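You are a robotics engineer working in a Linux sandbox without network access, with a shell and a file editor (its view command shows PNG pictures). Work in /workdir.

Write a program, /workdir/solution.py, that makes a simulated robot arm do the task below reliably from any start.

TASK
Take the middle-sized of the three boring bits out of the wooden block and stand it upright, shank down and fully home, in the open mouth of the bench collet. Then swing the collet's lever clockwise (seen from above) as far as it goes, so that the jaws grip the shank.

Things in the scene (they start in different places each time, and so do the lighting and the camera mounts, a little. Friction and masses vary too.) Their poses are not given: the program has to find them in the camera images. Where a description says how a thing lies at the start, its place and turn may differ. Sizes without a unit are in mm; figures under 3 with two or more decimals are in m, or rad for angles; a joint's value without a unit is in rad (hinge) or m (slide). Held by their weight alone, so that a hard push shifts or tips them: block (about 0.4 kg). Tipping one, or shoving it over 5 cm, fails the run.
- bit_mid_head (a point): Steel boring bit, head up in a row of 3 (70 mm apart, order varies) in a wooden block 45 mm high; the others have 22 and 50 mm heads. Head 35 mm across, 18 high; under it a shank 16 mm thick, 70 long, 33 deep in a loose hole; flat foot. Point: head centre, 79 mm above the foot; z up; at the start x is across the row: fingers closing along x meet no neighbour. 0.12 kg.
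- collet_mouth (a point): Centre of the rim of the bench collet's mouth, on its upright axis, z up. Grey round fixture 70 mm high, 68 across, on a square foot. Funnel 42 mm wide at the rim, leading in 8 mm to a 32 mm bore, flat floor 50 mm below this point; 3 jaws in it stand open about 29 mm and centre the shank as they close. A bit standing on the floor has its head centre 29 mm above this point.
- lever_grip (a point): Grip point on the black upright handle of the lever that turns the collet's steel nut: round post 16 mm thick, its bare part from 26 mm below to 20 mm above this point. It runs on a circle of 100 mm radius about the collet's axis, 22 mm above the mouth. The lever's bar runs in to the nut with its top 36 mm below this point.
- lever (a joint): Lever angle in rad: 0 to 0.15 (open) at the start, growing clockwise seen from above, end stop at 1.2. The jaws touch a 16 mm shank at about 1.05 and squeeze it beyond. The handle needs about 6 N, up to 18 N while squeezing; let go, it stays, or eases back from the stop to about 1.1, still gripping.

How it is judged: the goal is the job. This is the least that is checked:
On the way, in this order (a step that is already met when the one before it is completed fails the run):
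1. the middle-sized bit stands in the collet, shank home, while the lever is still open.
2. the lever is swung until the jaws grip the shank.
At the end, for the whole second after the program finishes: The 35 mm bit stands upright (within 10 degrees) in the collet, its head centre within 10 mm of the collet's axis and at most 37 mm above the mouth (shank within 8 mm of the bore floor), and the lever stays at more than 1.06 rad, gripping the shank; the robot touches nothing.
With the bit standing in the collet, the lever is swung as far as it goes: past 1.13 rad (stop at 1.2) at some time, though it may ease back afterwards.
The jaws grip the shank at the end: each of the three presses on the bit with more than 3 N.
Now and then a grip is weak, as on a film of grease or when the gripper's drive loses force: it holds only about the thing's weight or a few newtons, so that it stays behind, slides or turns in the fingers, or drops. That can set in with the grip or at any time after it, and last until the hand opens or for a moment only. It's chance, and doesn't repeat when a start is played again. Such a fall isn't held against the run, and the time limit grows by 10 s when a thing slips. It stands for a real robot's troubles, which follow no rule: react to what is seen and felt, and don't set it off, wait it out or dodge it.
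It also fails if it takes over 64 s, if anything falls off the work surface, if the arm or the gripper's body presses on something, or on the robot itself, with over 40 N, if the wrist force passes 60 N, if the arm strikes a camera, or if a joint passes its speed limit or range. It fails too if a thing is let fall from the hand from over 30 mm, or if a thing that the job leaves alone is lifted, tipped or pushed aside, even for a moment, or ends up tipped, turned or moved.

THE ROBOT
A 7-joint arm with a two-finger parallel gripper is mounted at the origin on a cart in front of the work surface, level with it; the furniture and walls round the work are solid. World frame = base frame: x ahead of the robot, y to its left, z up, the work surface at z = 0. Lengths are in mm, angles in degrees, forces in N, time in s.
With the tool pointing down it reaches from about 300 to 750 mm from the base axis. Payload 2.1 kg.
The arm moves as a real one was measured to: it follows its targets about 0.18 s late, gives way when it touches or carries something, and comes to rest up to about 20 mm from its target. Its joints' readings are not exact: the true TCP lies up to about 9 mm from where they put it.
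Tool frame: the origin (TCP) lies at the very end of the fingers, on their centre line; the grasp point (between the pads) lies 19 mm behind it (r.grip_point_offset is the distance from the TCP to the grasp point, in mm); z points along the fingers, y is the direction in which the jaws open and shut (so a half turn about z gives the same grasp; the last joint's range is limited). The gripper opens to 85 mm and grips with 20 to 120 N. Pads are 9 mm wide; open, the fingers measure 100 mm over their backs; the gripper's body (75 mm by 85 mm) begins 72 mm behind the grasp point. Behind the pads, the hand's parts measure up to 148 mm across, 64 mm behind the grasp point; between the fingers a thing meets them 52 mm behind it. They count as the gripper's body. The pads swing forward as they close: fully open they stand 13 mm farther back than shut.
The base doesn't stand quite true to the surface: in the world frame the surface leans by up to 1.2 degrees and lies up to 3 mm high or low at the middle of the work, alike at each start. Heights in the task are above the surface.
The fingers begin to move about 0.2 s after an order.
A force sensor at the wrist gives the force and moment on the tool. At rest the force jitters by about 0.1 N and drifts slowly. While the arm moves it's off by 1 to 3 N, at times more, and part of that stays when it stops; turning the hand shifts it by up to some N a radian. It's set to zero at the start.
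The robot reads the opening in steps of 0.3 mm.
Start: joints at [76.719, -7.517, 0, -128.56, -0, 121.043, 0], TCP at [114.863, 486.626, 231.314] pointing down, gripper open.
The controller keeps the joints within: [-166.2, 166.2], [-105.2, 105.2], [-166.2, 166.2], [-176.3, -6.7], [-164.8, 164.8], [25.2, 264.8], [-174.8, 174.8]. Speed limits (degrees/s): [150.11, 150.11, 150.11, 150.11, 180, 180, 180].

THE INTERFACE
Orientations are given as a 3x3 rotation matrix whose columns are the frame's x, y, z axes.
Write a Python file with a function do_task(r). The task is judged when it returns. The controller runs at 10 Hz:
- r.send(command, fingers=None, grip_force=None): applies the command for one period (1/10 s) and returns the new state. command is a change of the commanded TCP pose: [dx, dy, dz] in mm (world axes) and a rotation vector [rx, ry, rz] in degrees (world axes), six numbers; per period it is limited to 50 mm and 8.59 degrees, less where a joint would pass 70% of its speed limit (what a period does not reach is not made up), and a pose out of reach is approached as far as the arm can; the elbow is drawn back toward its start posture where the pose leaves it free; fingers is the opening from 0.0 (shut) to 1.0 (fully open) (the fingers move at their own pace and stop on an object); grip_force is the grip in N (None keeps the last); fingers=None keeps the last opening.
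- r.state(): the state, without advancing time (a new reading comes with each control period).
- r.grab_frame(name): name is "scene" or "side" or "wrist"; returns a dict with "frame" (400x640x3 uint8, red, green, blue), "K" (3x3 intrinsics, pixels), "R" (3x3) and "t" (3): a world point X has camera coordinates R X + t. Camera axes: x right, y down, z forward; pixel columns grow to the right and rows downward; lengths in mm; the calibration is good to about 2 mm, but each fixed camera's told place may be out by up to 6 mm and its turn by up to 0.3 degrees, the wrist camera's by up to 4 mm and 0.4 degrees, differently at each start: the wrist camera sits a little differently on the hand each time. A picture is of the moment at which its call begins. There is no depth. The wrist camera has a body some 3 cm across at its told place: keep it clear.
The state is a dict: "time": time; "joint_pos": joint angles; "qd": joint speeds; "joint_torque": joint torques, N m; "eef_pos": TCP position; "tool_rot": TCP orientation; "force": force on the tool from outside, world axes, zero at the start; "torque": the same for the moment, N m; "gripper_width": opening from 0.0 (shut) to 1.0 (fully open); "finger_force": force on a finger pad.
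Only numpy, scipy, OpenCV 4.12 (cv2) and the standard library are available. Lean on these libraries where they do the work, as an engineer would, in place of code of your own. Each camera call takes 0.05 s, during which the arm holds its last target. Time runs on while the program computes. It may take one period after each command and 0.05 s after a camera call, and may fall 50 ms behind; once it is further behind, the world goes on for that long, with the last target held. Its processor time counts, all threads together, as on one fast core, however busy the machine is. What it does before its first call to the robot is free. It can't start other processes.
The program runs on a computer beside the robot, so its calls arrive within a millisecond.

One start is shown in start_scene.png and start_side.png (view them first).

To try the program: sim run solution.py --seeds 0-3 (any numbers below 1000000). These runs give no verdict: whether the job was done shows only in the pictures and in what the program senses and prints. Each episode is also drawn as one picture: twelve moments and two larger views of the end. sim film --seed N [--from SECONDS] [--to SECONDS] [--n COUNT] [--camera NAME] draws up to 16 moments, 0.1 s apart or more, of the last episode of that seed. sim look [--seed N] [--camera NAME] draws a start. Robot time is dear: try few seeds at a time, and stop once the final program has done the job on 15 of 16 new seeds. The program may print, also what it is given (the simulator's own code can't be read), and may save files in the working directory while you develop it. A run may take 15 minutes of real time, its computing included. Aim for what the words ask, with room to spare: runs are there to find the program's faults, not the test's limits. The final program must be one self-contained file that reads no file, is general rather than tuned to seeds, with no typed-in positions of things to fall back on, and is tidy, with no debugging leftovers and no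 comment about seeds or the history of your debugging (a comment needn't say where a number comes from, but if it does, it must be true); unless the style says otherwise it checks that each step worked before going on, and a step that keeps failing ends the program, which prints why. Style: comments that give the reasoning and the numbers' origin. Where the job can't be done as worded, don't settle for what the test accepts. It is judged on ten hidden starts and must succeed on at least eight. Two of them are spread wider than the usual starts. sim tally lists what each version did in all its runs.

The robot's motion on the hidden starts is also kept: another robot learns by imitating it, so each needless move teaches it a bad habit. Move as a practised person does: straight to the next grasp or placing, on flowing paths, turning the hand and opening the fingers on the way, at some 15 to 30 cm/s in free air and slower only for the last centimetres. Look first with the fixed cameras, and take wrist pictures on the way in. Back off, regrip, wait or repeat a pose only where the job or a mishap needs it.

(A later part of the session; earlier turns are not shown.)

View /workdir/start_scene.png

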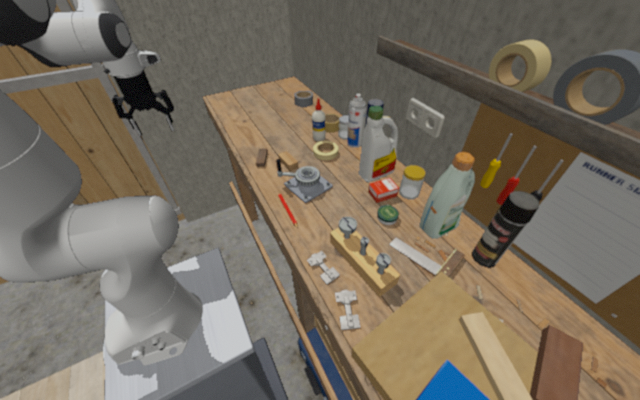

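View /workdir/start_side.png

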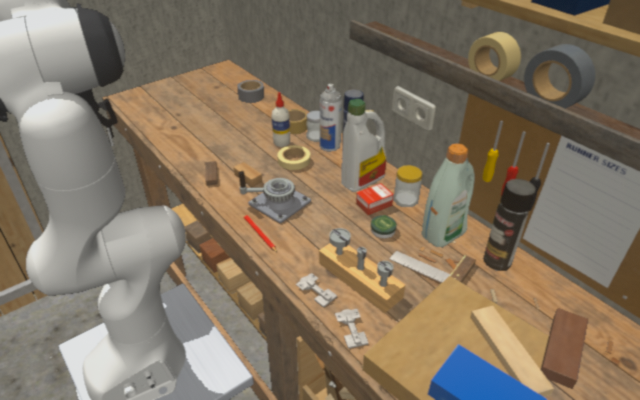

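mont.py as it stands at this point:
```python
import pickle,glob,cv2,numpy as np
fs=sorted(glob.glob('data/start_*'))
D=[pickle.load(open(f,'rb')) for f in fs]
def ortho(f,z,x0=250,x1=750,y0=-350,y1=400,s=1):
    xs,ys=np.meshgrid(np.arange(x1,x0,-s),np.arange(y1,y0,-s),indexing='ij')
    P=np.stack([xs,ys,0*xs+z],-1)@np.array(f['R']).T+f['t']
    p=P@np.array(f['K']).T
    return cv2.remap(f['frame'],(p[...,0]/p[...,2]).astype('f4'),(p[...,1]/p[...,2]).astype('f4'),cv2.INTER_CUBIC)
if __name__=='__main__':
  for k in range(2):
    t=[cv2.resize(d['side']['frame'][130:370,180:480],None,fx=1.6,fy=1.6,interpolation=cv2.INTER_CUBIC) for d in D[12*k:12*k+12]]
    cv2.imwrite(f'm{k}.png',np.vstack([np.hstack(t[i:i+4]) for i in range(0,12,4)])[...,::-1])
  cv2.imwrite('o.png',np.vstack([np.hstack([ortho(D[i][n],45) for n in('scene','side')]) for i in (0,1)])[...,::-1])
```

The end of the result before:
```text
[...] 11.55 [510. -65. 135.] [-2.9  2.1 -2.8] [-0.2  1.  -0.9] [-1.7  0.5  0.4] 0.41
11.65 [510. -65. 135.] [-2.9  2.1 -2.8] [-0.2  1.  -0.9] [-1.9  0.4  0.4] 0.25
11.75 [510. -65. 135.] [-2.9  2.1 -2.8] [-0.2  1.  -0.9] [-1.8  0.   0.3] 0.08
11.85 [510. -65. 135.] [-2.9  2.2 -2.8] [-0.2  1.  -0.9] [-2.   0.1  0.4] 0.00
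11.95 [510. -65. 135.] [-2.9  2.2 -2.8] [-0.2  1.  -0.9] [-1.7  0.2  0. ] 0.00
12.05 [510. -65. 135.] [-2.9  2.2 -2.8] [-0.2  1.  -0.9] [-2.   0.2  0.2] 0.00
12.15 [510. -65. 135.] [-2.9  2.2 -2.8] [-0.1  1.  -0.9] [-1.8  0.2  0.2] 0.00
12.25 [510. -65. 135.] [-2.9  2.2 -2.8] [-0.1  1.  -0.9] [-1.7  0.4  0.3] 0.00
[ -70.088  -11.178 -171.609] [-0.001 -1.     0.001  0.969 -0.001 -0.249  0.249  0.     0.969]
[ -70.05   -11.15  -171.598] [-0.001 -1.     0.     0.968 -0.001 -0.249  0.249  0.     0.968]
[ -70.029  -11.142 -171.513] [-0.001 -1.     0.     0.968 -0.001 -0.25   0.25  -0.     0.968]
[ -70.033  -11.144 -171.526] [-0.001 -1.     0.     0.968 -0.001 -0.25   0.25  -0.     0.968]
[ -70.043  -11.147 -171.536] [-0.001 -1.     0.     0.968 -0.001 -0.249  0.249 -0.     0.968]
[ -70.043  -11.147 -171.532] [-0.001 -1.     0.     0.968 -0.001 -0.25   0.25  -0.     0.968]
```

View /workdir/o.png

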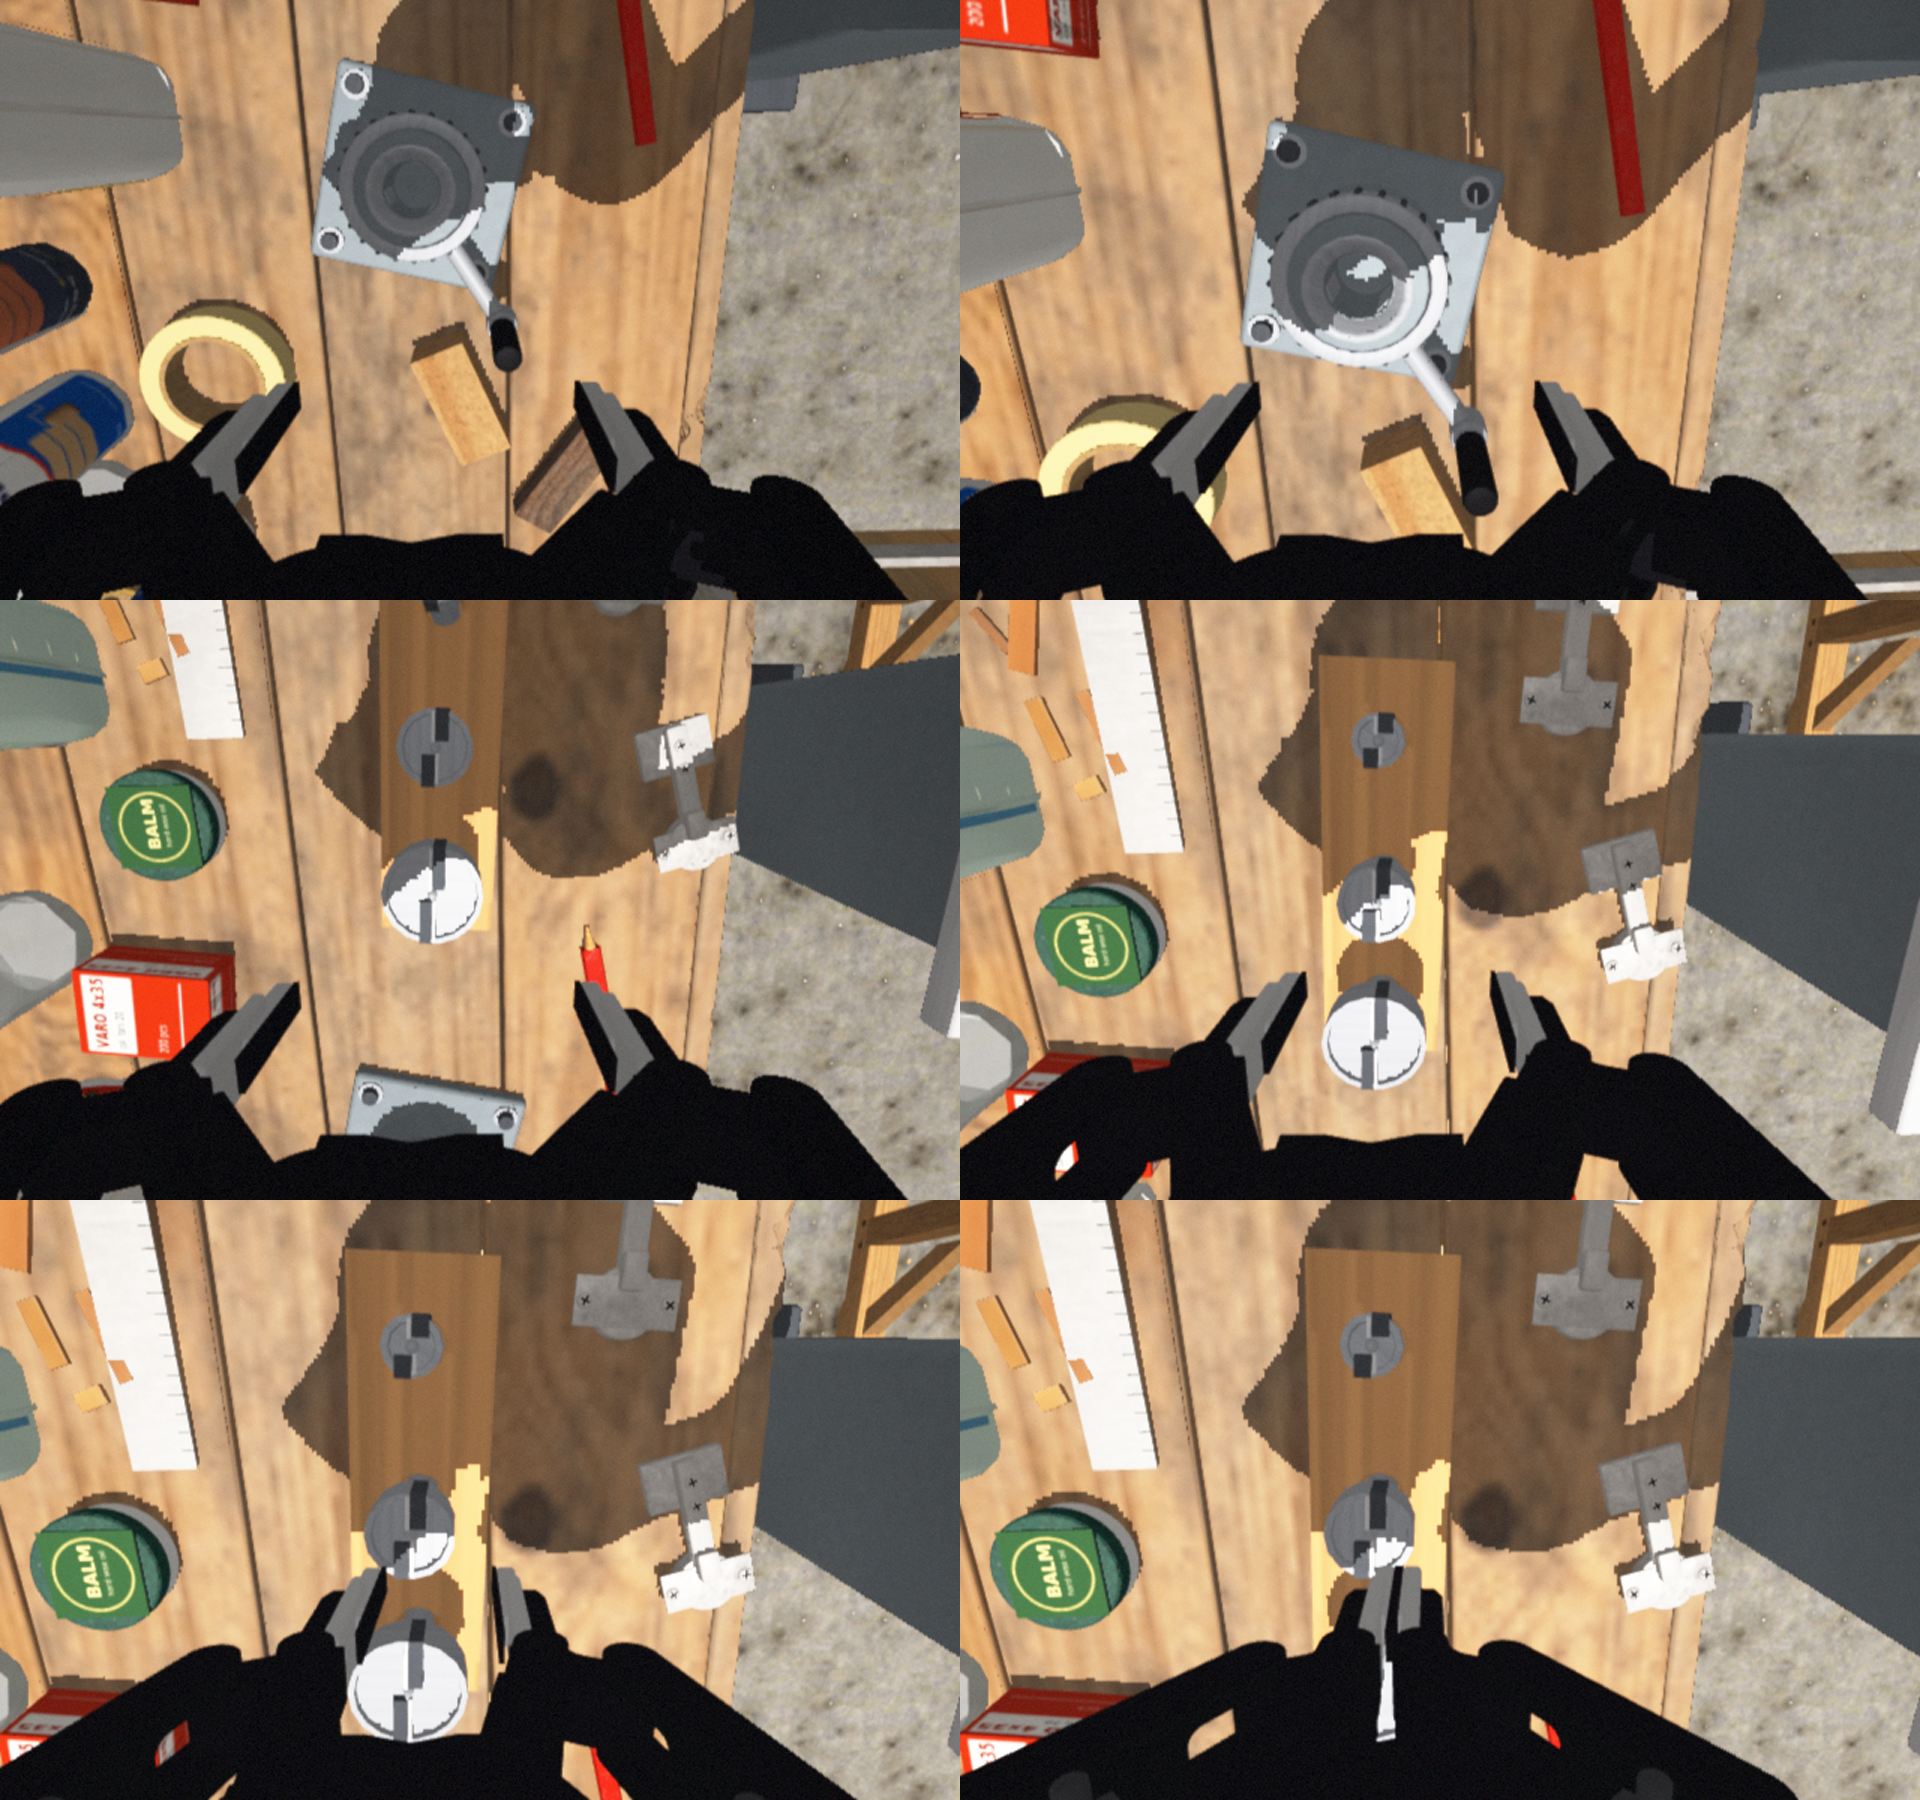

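```bash
cd /workdir; cat > v2.py <<'E'
import pickle,cv2,numpy as np
from mont import ortho,D
log,fr=pickle.load(open('explore.pkl','rb'))
g=lambda a:(255*(a/255.)**.6).astype('u1')
t=[g(ortho(fr[i][0],70,430,630,150,350,.25)) for i in (0,1)]
s=cv2.resize(D[1]['side']['frame'][150:230,230:330],(800,640),interpolation=cv2.INTER_CUBIC)
s2=cv2.resize(D[1]['scene']['frame'][150:230,260:360],(800,640),interpolation=cv2.INTER_CUBIC)
cv2.imwrite('o.png',np.vstack([np.hstack(t),np.hstack([s,s2])])[...,::-1])
t=[cv2.resize(np.hstack([d['wrist']['frame'][240:345,120:220],d['wrist']['frame'][240:345,365:465]]),None,fx=3,fy=3,interpolation=cv2.INTER_CUBIC) for d in D[:12]]
cv2.imwrite('m0.png',g(np.vstack([np.hstack(t[i:i+3]) for i in range(0,12,3)]))[...,::-1])
E
python3 v2.py
```

View /workdir/o.png

View /workdir/m0.png

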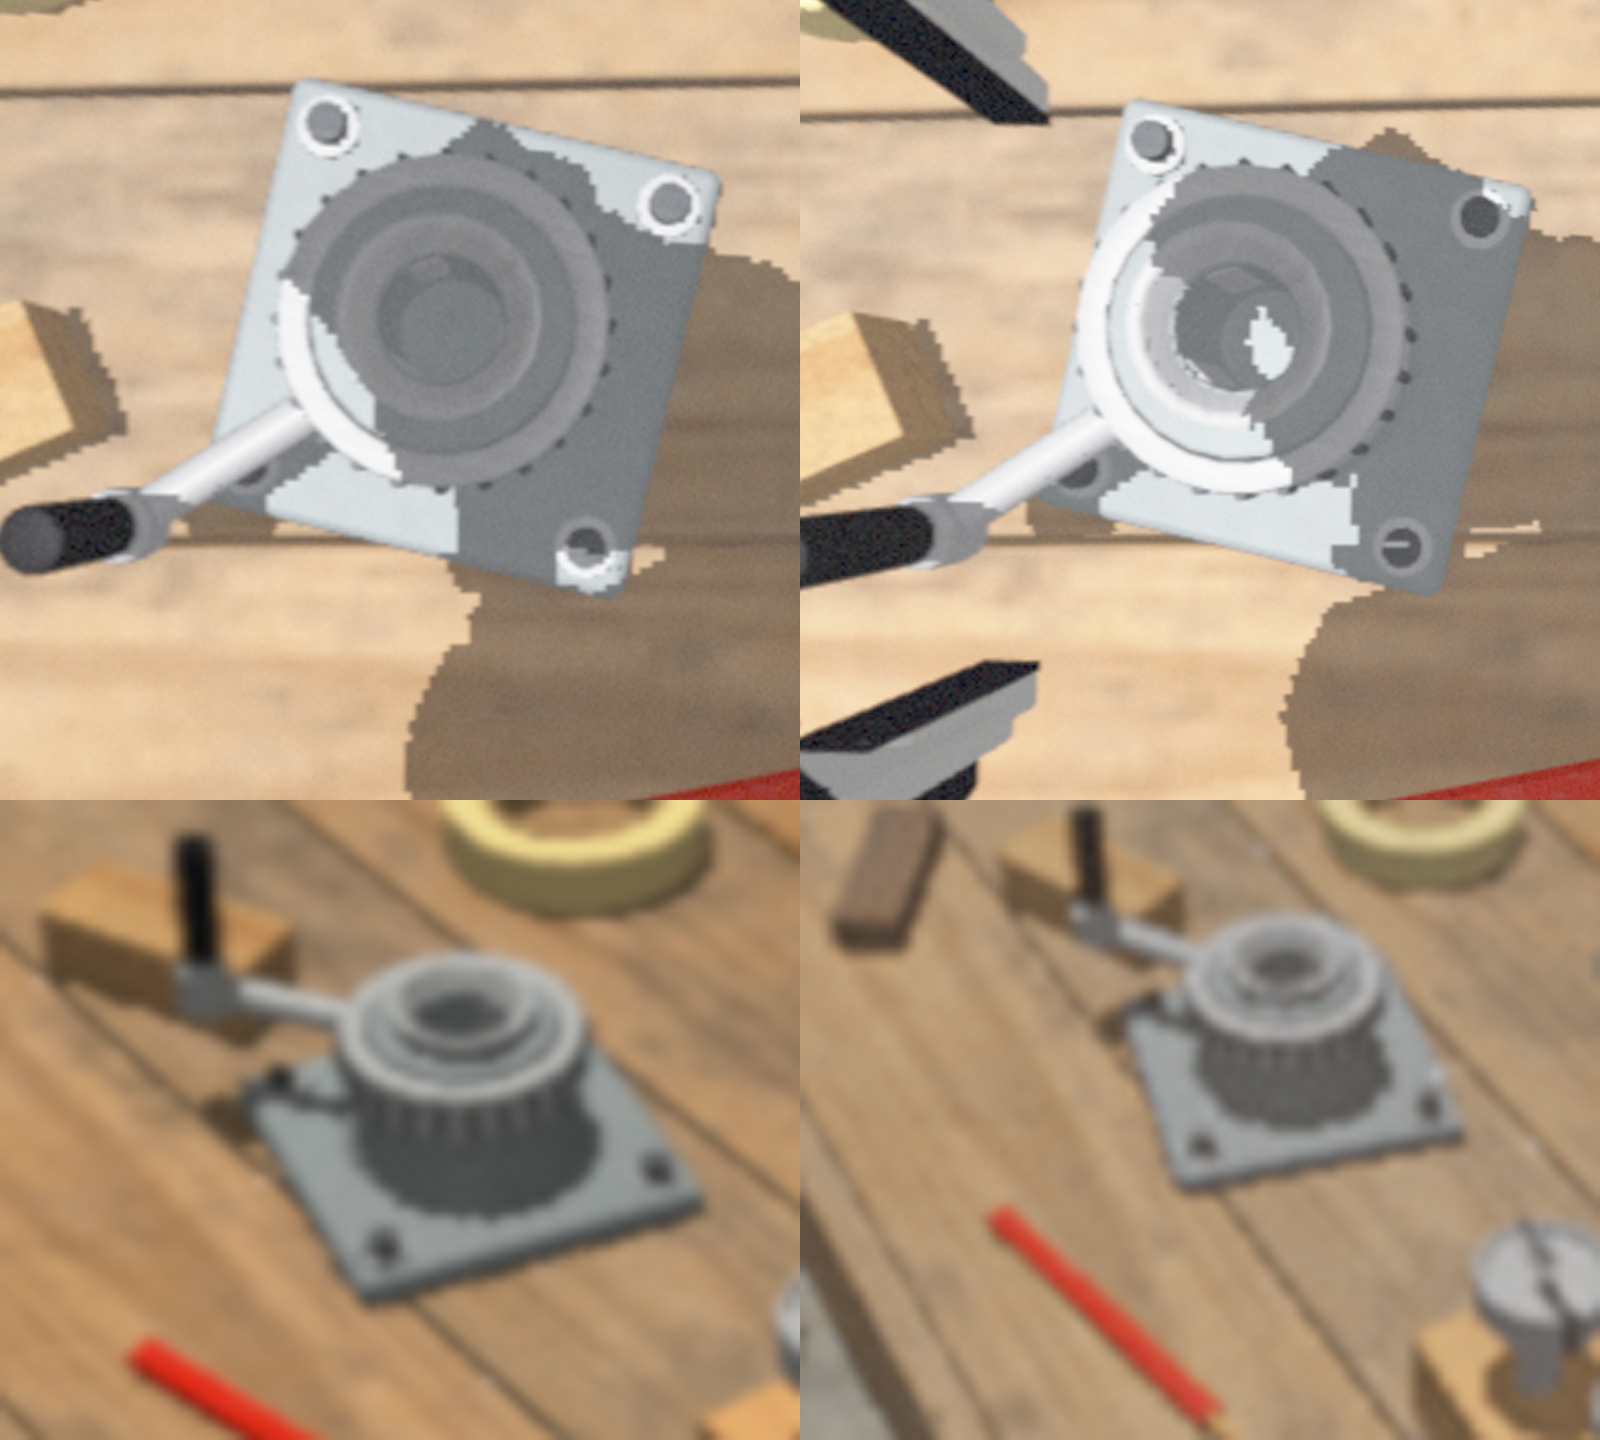

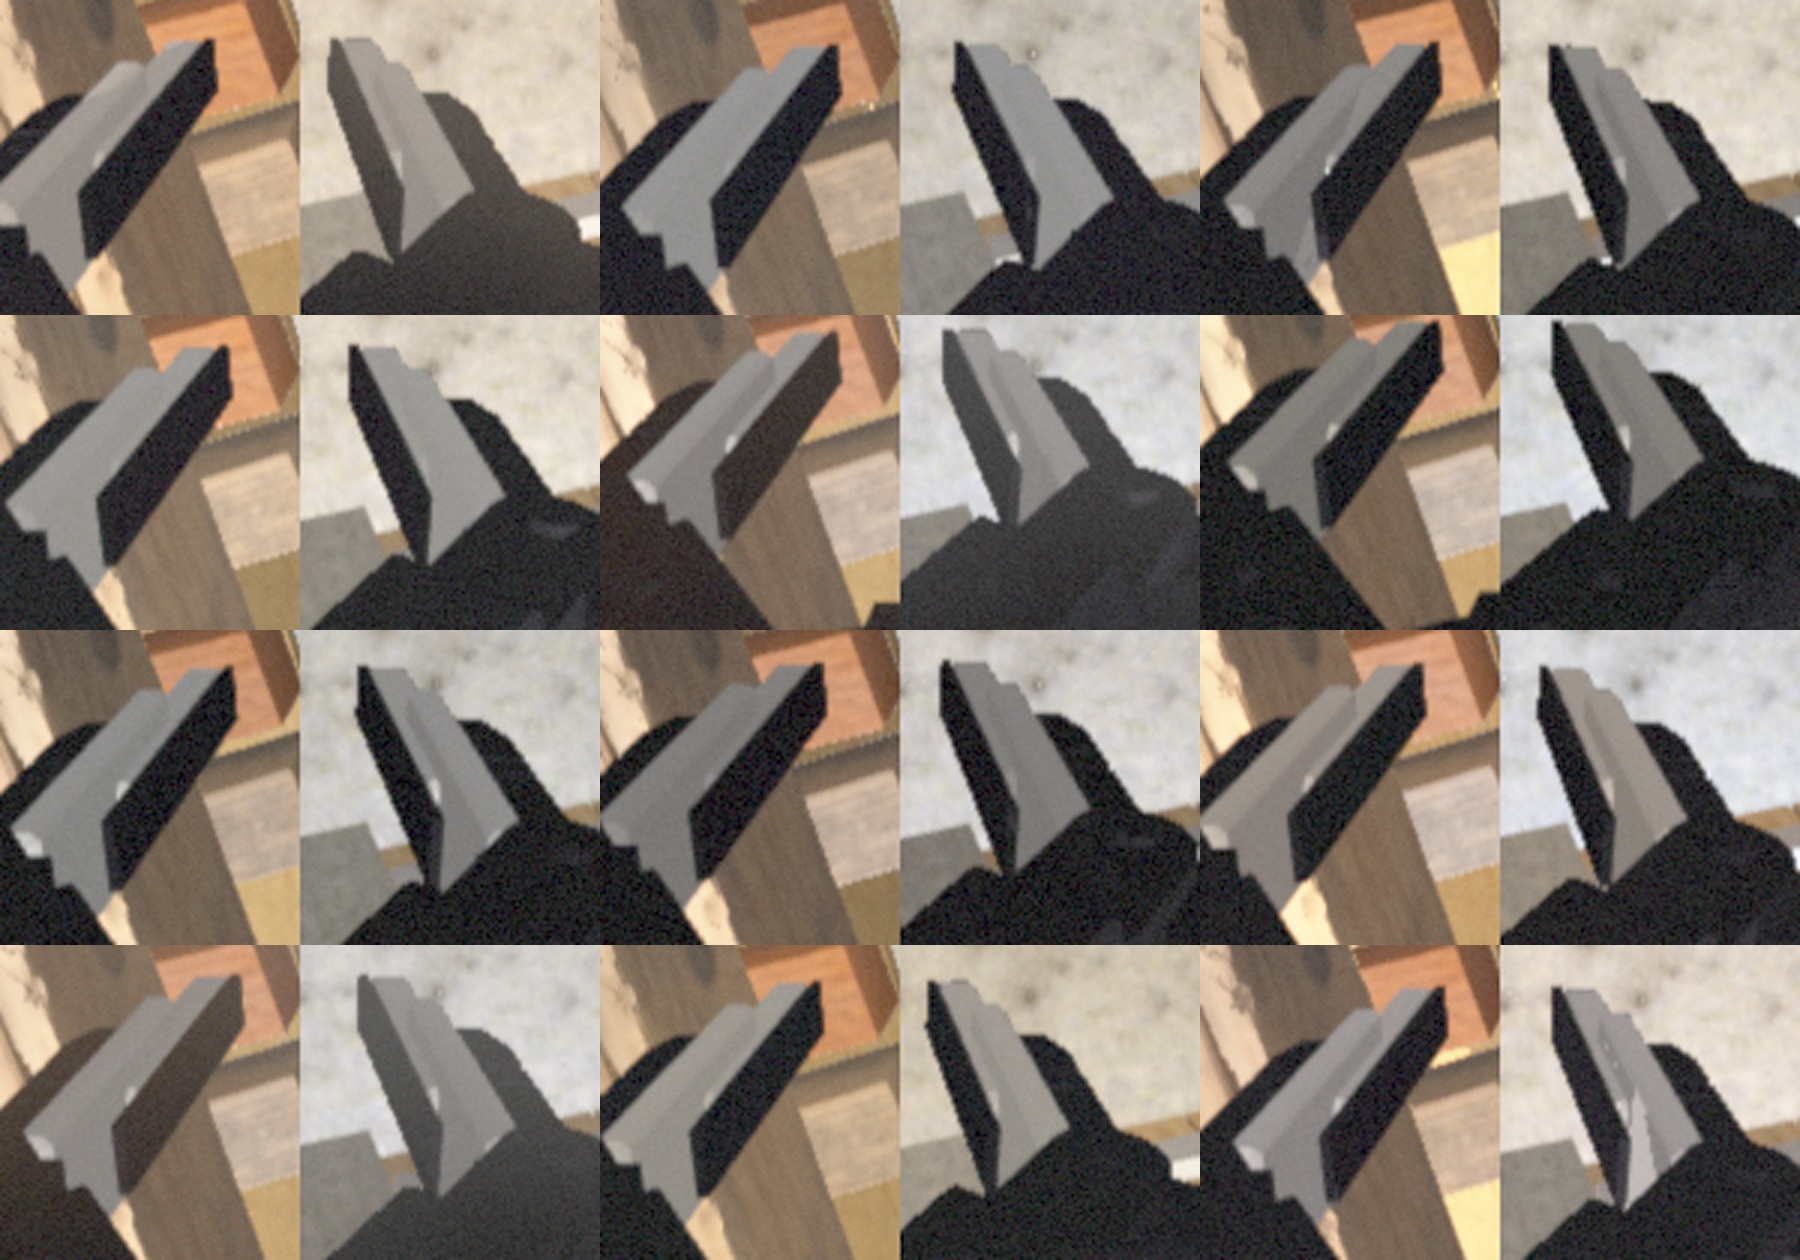

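```bash
cd /workdir; cat > vis.py <<'E'
import cv2
import numpy as np
from scipy.optimize import least_squares
from scipy.spatial.transform import Rotation

cv2.setNumThreads(1)

# ---- Sizes from the task description (mm; heights above the work surface) ----
HEAD_DIAMETERS = (22.0, 35.0, 50.0)
HEAD_R, HEAD_H = 17.5, 18.0
SHANK_R = 8.0
FOOT_TO_HEAD = 79.0
BIT_PITCH = 70.0
BLOCK_TOP = 45.0
HEAD_Z = BLOCK_TOP - 33.0 + FOOT_TO_HEAD  # the shank stands 33 deep in the block
MOUTH_Z = 70.0
SEATED_HEAD = 29.0                        # head centre above the mouth when home
LEVER_R, HANDLE_R = 100.0, 8.0
HANDLE_ABOVE_MOUTH = (22.0 - 26.0, 22.0 + 20.0)  # bare black part of the post

# ---- Sizes measured in wrist pictures ----
PLATE_HALF, PLATE_TOP = 65.0, 8.0         # the collet's square foot
PAD_HALF_WIDTH, PAD_Z = 4.5, (-13.0, -50.0)

UP = np.array([0.0, 0.0, 1.0])


def heading(angle):
    """Horizontal unit vector(s) at an azimuth in rad."""
    return np.stack([np.cos(angle), np.sin(angle), np.zeros_like(angle)], axis=-1)


def wrap(angle, period=2 * np.pi):
    return (angle + period / 2) % period - period / 2


class View:
    """One calibrated picture, with the two cues that the searches use."""

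    def __init__(self, shot, shift=np.zeros(3)):
        self.K, self.R = np.asarray(shot["K"]), np.asarray(shot["R"])
        self.t = np.asarray(shot["t"]) + shift
        self.eye = -self.R.T @ self.t
        rgb = cv2.GaussianBlur(shot["frame"].astype(np.float32), (0, 0), 0.7)
        red, green, blue = cv2.split(rgb)
        total = red + green + blue + 30.0
        self.light = np.log(total)
        self.colour = (cv2.max(cv2.max(red, green), blue) - cv2.min(cv2.min(red, green), blue)) / total
        self.steel = np.clip((0.10 - self.colour) / 0.06, 0, 1)

    def project(self, points):
        p = (points @ self.R.T + self.t) @ self.K.T
        return p[..., :2] / p[..., 2:]

    def at(self, image, points, outside=0.0):
        return sample(image, self.project(points), outside)


def sample(image, pixels, outside=0.0):
    grid = pixels.reshape(-1, pixels.shape[-2], 2).astype(np.float32)
    return cv2.remap(image, grid, None, cv2.INTER_LINEAR, borderValue=outside).reshape(pixels.shape[:-1])


def plane(xs, ys, z):
    x, y = np.meshgrid(xs, ys, indexing="ij")
    return np.stack([x, y, np.full_like(x, z)], axis=-1)


def blob_score(image, cell, inner, outer):
    """Mean within radius `inner` less the mean in the ring `outer` (mm), at every cell."""
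    n = int(np.ceil(outer[1] / cell))
    rho = cell * np.hypot(*np.mgrid[-n:n + 1, -n:n + 1])
    disc, ring = rho <= inner, (rho >= outer[0]) & (rho <= outer[1])
    return cv2.filter2D(image, -1, (disc / disc.sum() - ring / ring.sum()).astype(np.float32))


def peak(score):
    return np.unravel_index(np.argmax(score), score.shape)


CELL = 4.0
BENCH_X, BENCH_Y = np.arange(280, 780, CELL), np.arange(-480, 540, CELL)


def find_row(views):
    """The middle-sized head, the row's azimuth and a score"""
    blobs = []
    for view in views:
        steel = np.minimum(*(view.at(view.steel, plane(BENCH_X, BENCH_Y, HEAD_Z + dz)) for dz in (-2, 7)))
        blobs.append([blob_score(steel, CELL, d / 2, (d / 2 + 3, d / 2 + 12)) for d in HEAD_DIAMETERS])
    small, middle, large = (
        np.mean([cv2.dilate(b[k], np.ones((3, 3))) for b in blobs], axis=0) for k in range(3))
    cells = np.argwhere(middle > 0.5 * middle.max())
    angles = np.radians(np.arange(0, 360, 4))
    step = heading(angles)[:, :2] * BIT_PITCH / CELL
    def shifted(image, slots):
        return sample(image, (cells[:, None] + slots * step)[..., ::-1])
    own = middle[tuple(cells.T)][:, None] + 0 * angles
    parts = np.array([[own, shifted(small, s), shifted(large, l)] for s, l in ((-1, 1), (1, 2), (2, 1))])
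    score = (parts.mean(axis=1) + parts.min(axis=1)) / 2
    order, k, a = peak(score)
    return np.array([BENCH_X[cells[k, 0]], BENCH_Y[cells[k, 1]], HEAD_Z]), angles[a], score.max(), order


def find_collet(views):
    grid = plane(BENCH_X, BENCH_Y, PLATE_TOP)
    score = np.mean([blob_score(v.at(v.steel, grid), CELL, PLATE_HALF, (1.35 * PLATE_HALF, 1.6 * PLATE_HALF)) for v in views], axis=0)
    return grid[peak(score)], score
E
cat > t1.py <<'E'
from vis import *
from mont import D
import time
T=[];S=[]
for d in D:
    t=time.time()
    vs=[View(d[n]) for n in('side','scene')]
    h,a,s,o=find_row(vs);c,sc=find_collet(vs)
    s1=sc.max();i,j=peak(sc);sc[max(0,i-20):i+20,max(0,j-20):j+20]=0
    print(h,round(np.degrees(a)),'%.2f'%s,o,c,'%.2f %.2f'%(s1,sc.max()),'%.3f'%(time.time()-t))
    im=d['side']['frame'].copy()
    for p in (h,c,h+70*heading(a)): cv2.circle(im,tuple(vs[0].project(p).round().astype(int)),2,(0,0,255),-1)
    T.append(im[130:370,180:480]);S.append((vs[0].steel[130:370,180:480,None]*np.ones(3)*255).astype('u1'))
cv2.imwrite('o.png',np.vstack([np.hstack(T[i:i+6]) for i in range(0,24,6)]+[np.hstack(S[i:i+6]) for i in range(0,24,6)])[...,::-1])
E
python3 t1.py
```

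View /workdir/o.png

```text
[460. -84.  91.] 248 0.75 2 [520. 256.   8.] 0.89 0.48 0.034
[516. -60.  91.] 88 0.80 0 [544. 252.   8.] 0.82 0.58 0.030
[564. -92.  91.] 84 0.78 1 [496. 208.   8.] 0.86 0.54 0.033
[516. -52.  91.] 252 0.78 1 [540. 200.   8.] 0.87 0.59 0.028
[ 544. -204.   91.] 84 0.65 2 [484. 260.   8.] 0.89 0.53 0.031
[ 508. -196.   91.] 88 0.75 2 [476. 156.   8.] 0.93 0.48 0.028
[ 548. -136.   91.] 80 0.81 2 [500. 248.   8.] 0.85 0.57 0.030
[496. -76.  91.] 112 0.78 1 [596. 264.   8.] 0.81 0.49 0.031
[ 576. -136.   91.] 264 0.67 0 [492. 284.   8.] 0.69 0.43 0.027
[560. -56.  91.] 120 0.76 0 [528. 192.   8.] 0.86 0.62 0.029
[524.  64.  91.] 272 0.66 1 [608. 260.   8.] 0.73 0.46 0.027
[504.  -8.  91.] 108 0.75 0 [452. 268.   8.] 0.85 0.57 0.028
[440.  56.  91.] 280 0.83 1 [456. 324.   8.] 0.82 0.61 0.027
[516. -48.  91.] 84 0.82 0 [584. 280.   8.] 0.81 0.63 0.028
[ 516. -196.   91.] 96 0.77 1 [512. 220.   8.] 0.87 0.59 0.026
[ 556. -184.   91.] 100 0.62 2 [456. 144.   8.] 0.92 0.56 0.033
[608.  60.  91.] 268 0.75 2 [456. 120.   8.] 0.93 0.57 0.028
[572.  40.  91.] 276 0.63 1 [468. 224.   8.] 0.89 0.30 0.026
[ 596. -172.   91.] 76 0.66 2 [560. 180.   8.] 0.86 0.49 0.031
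[544. -92.  91.] 116 0.79 2 [500. 244.   8.] 0.87 0.59 0.028
[ 544. -120.   91.] 80 0.83 1 [500. 300.   8.] 0.80 0.58 0.029
[444.   4.  91.] 284 0.70 0 [472. 272.   8.] 0.83 0.51 0.026
[ 600. -144.   91.] 112 0.73 1 [464. 232.   8.] 0.86 0.42 0.027
[532.  68.  91.] 284 0.73 2 [532. 268.   8.] 0.87 0.50 0.026
```

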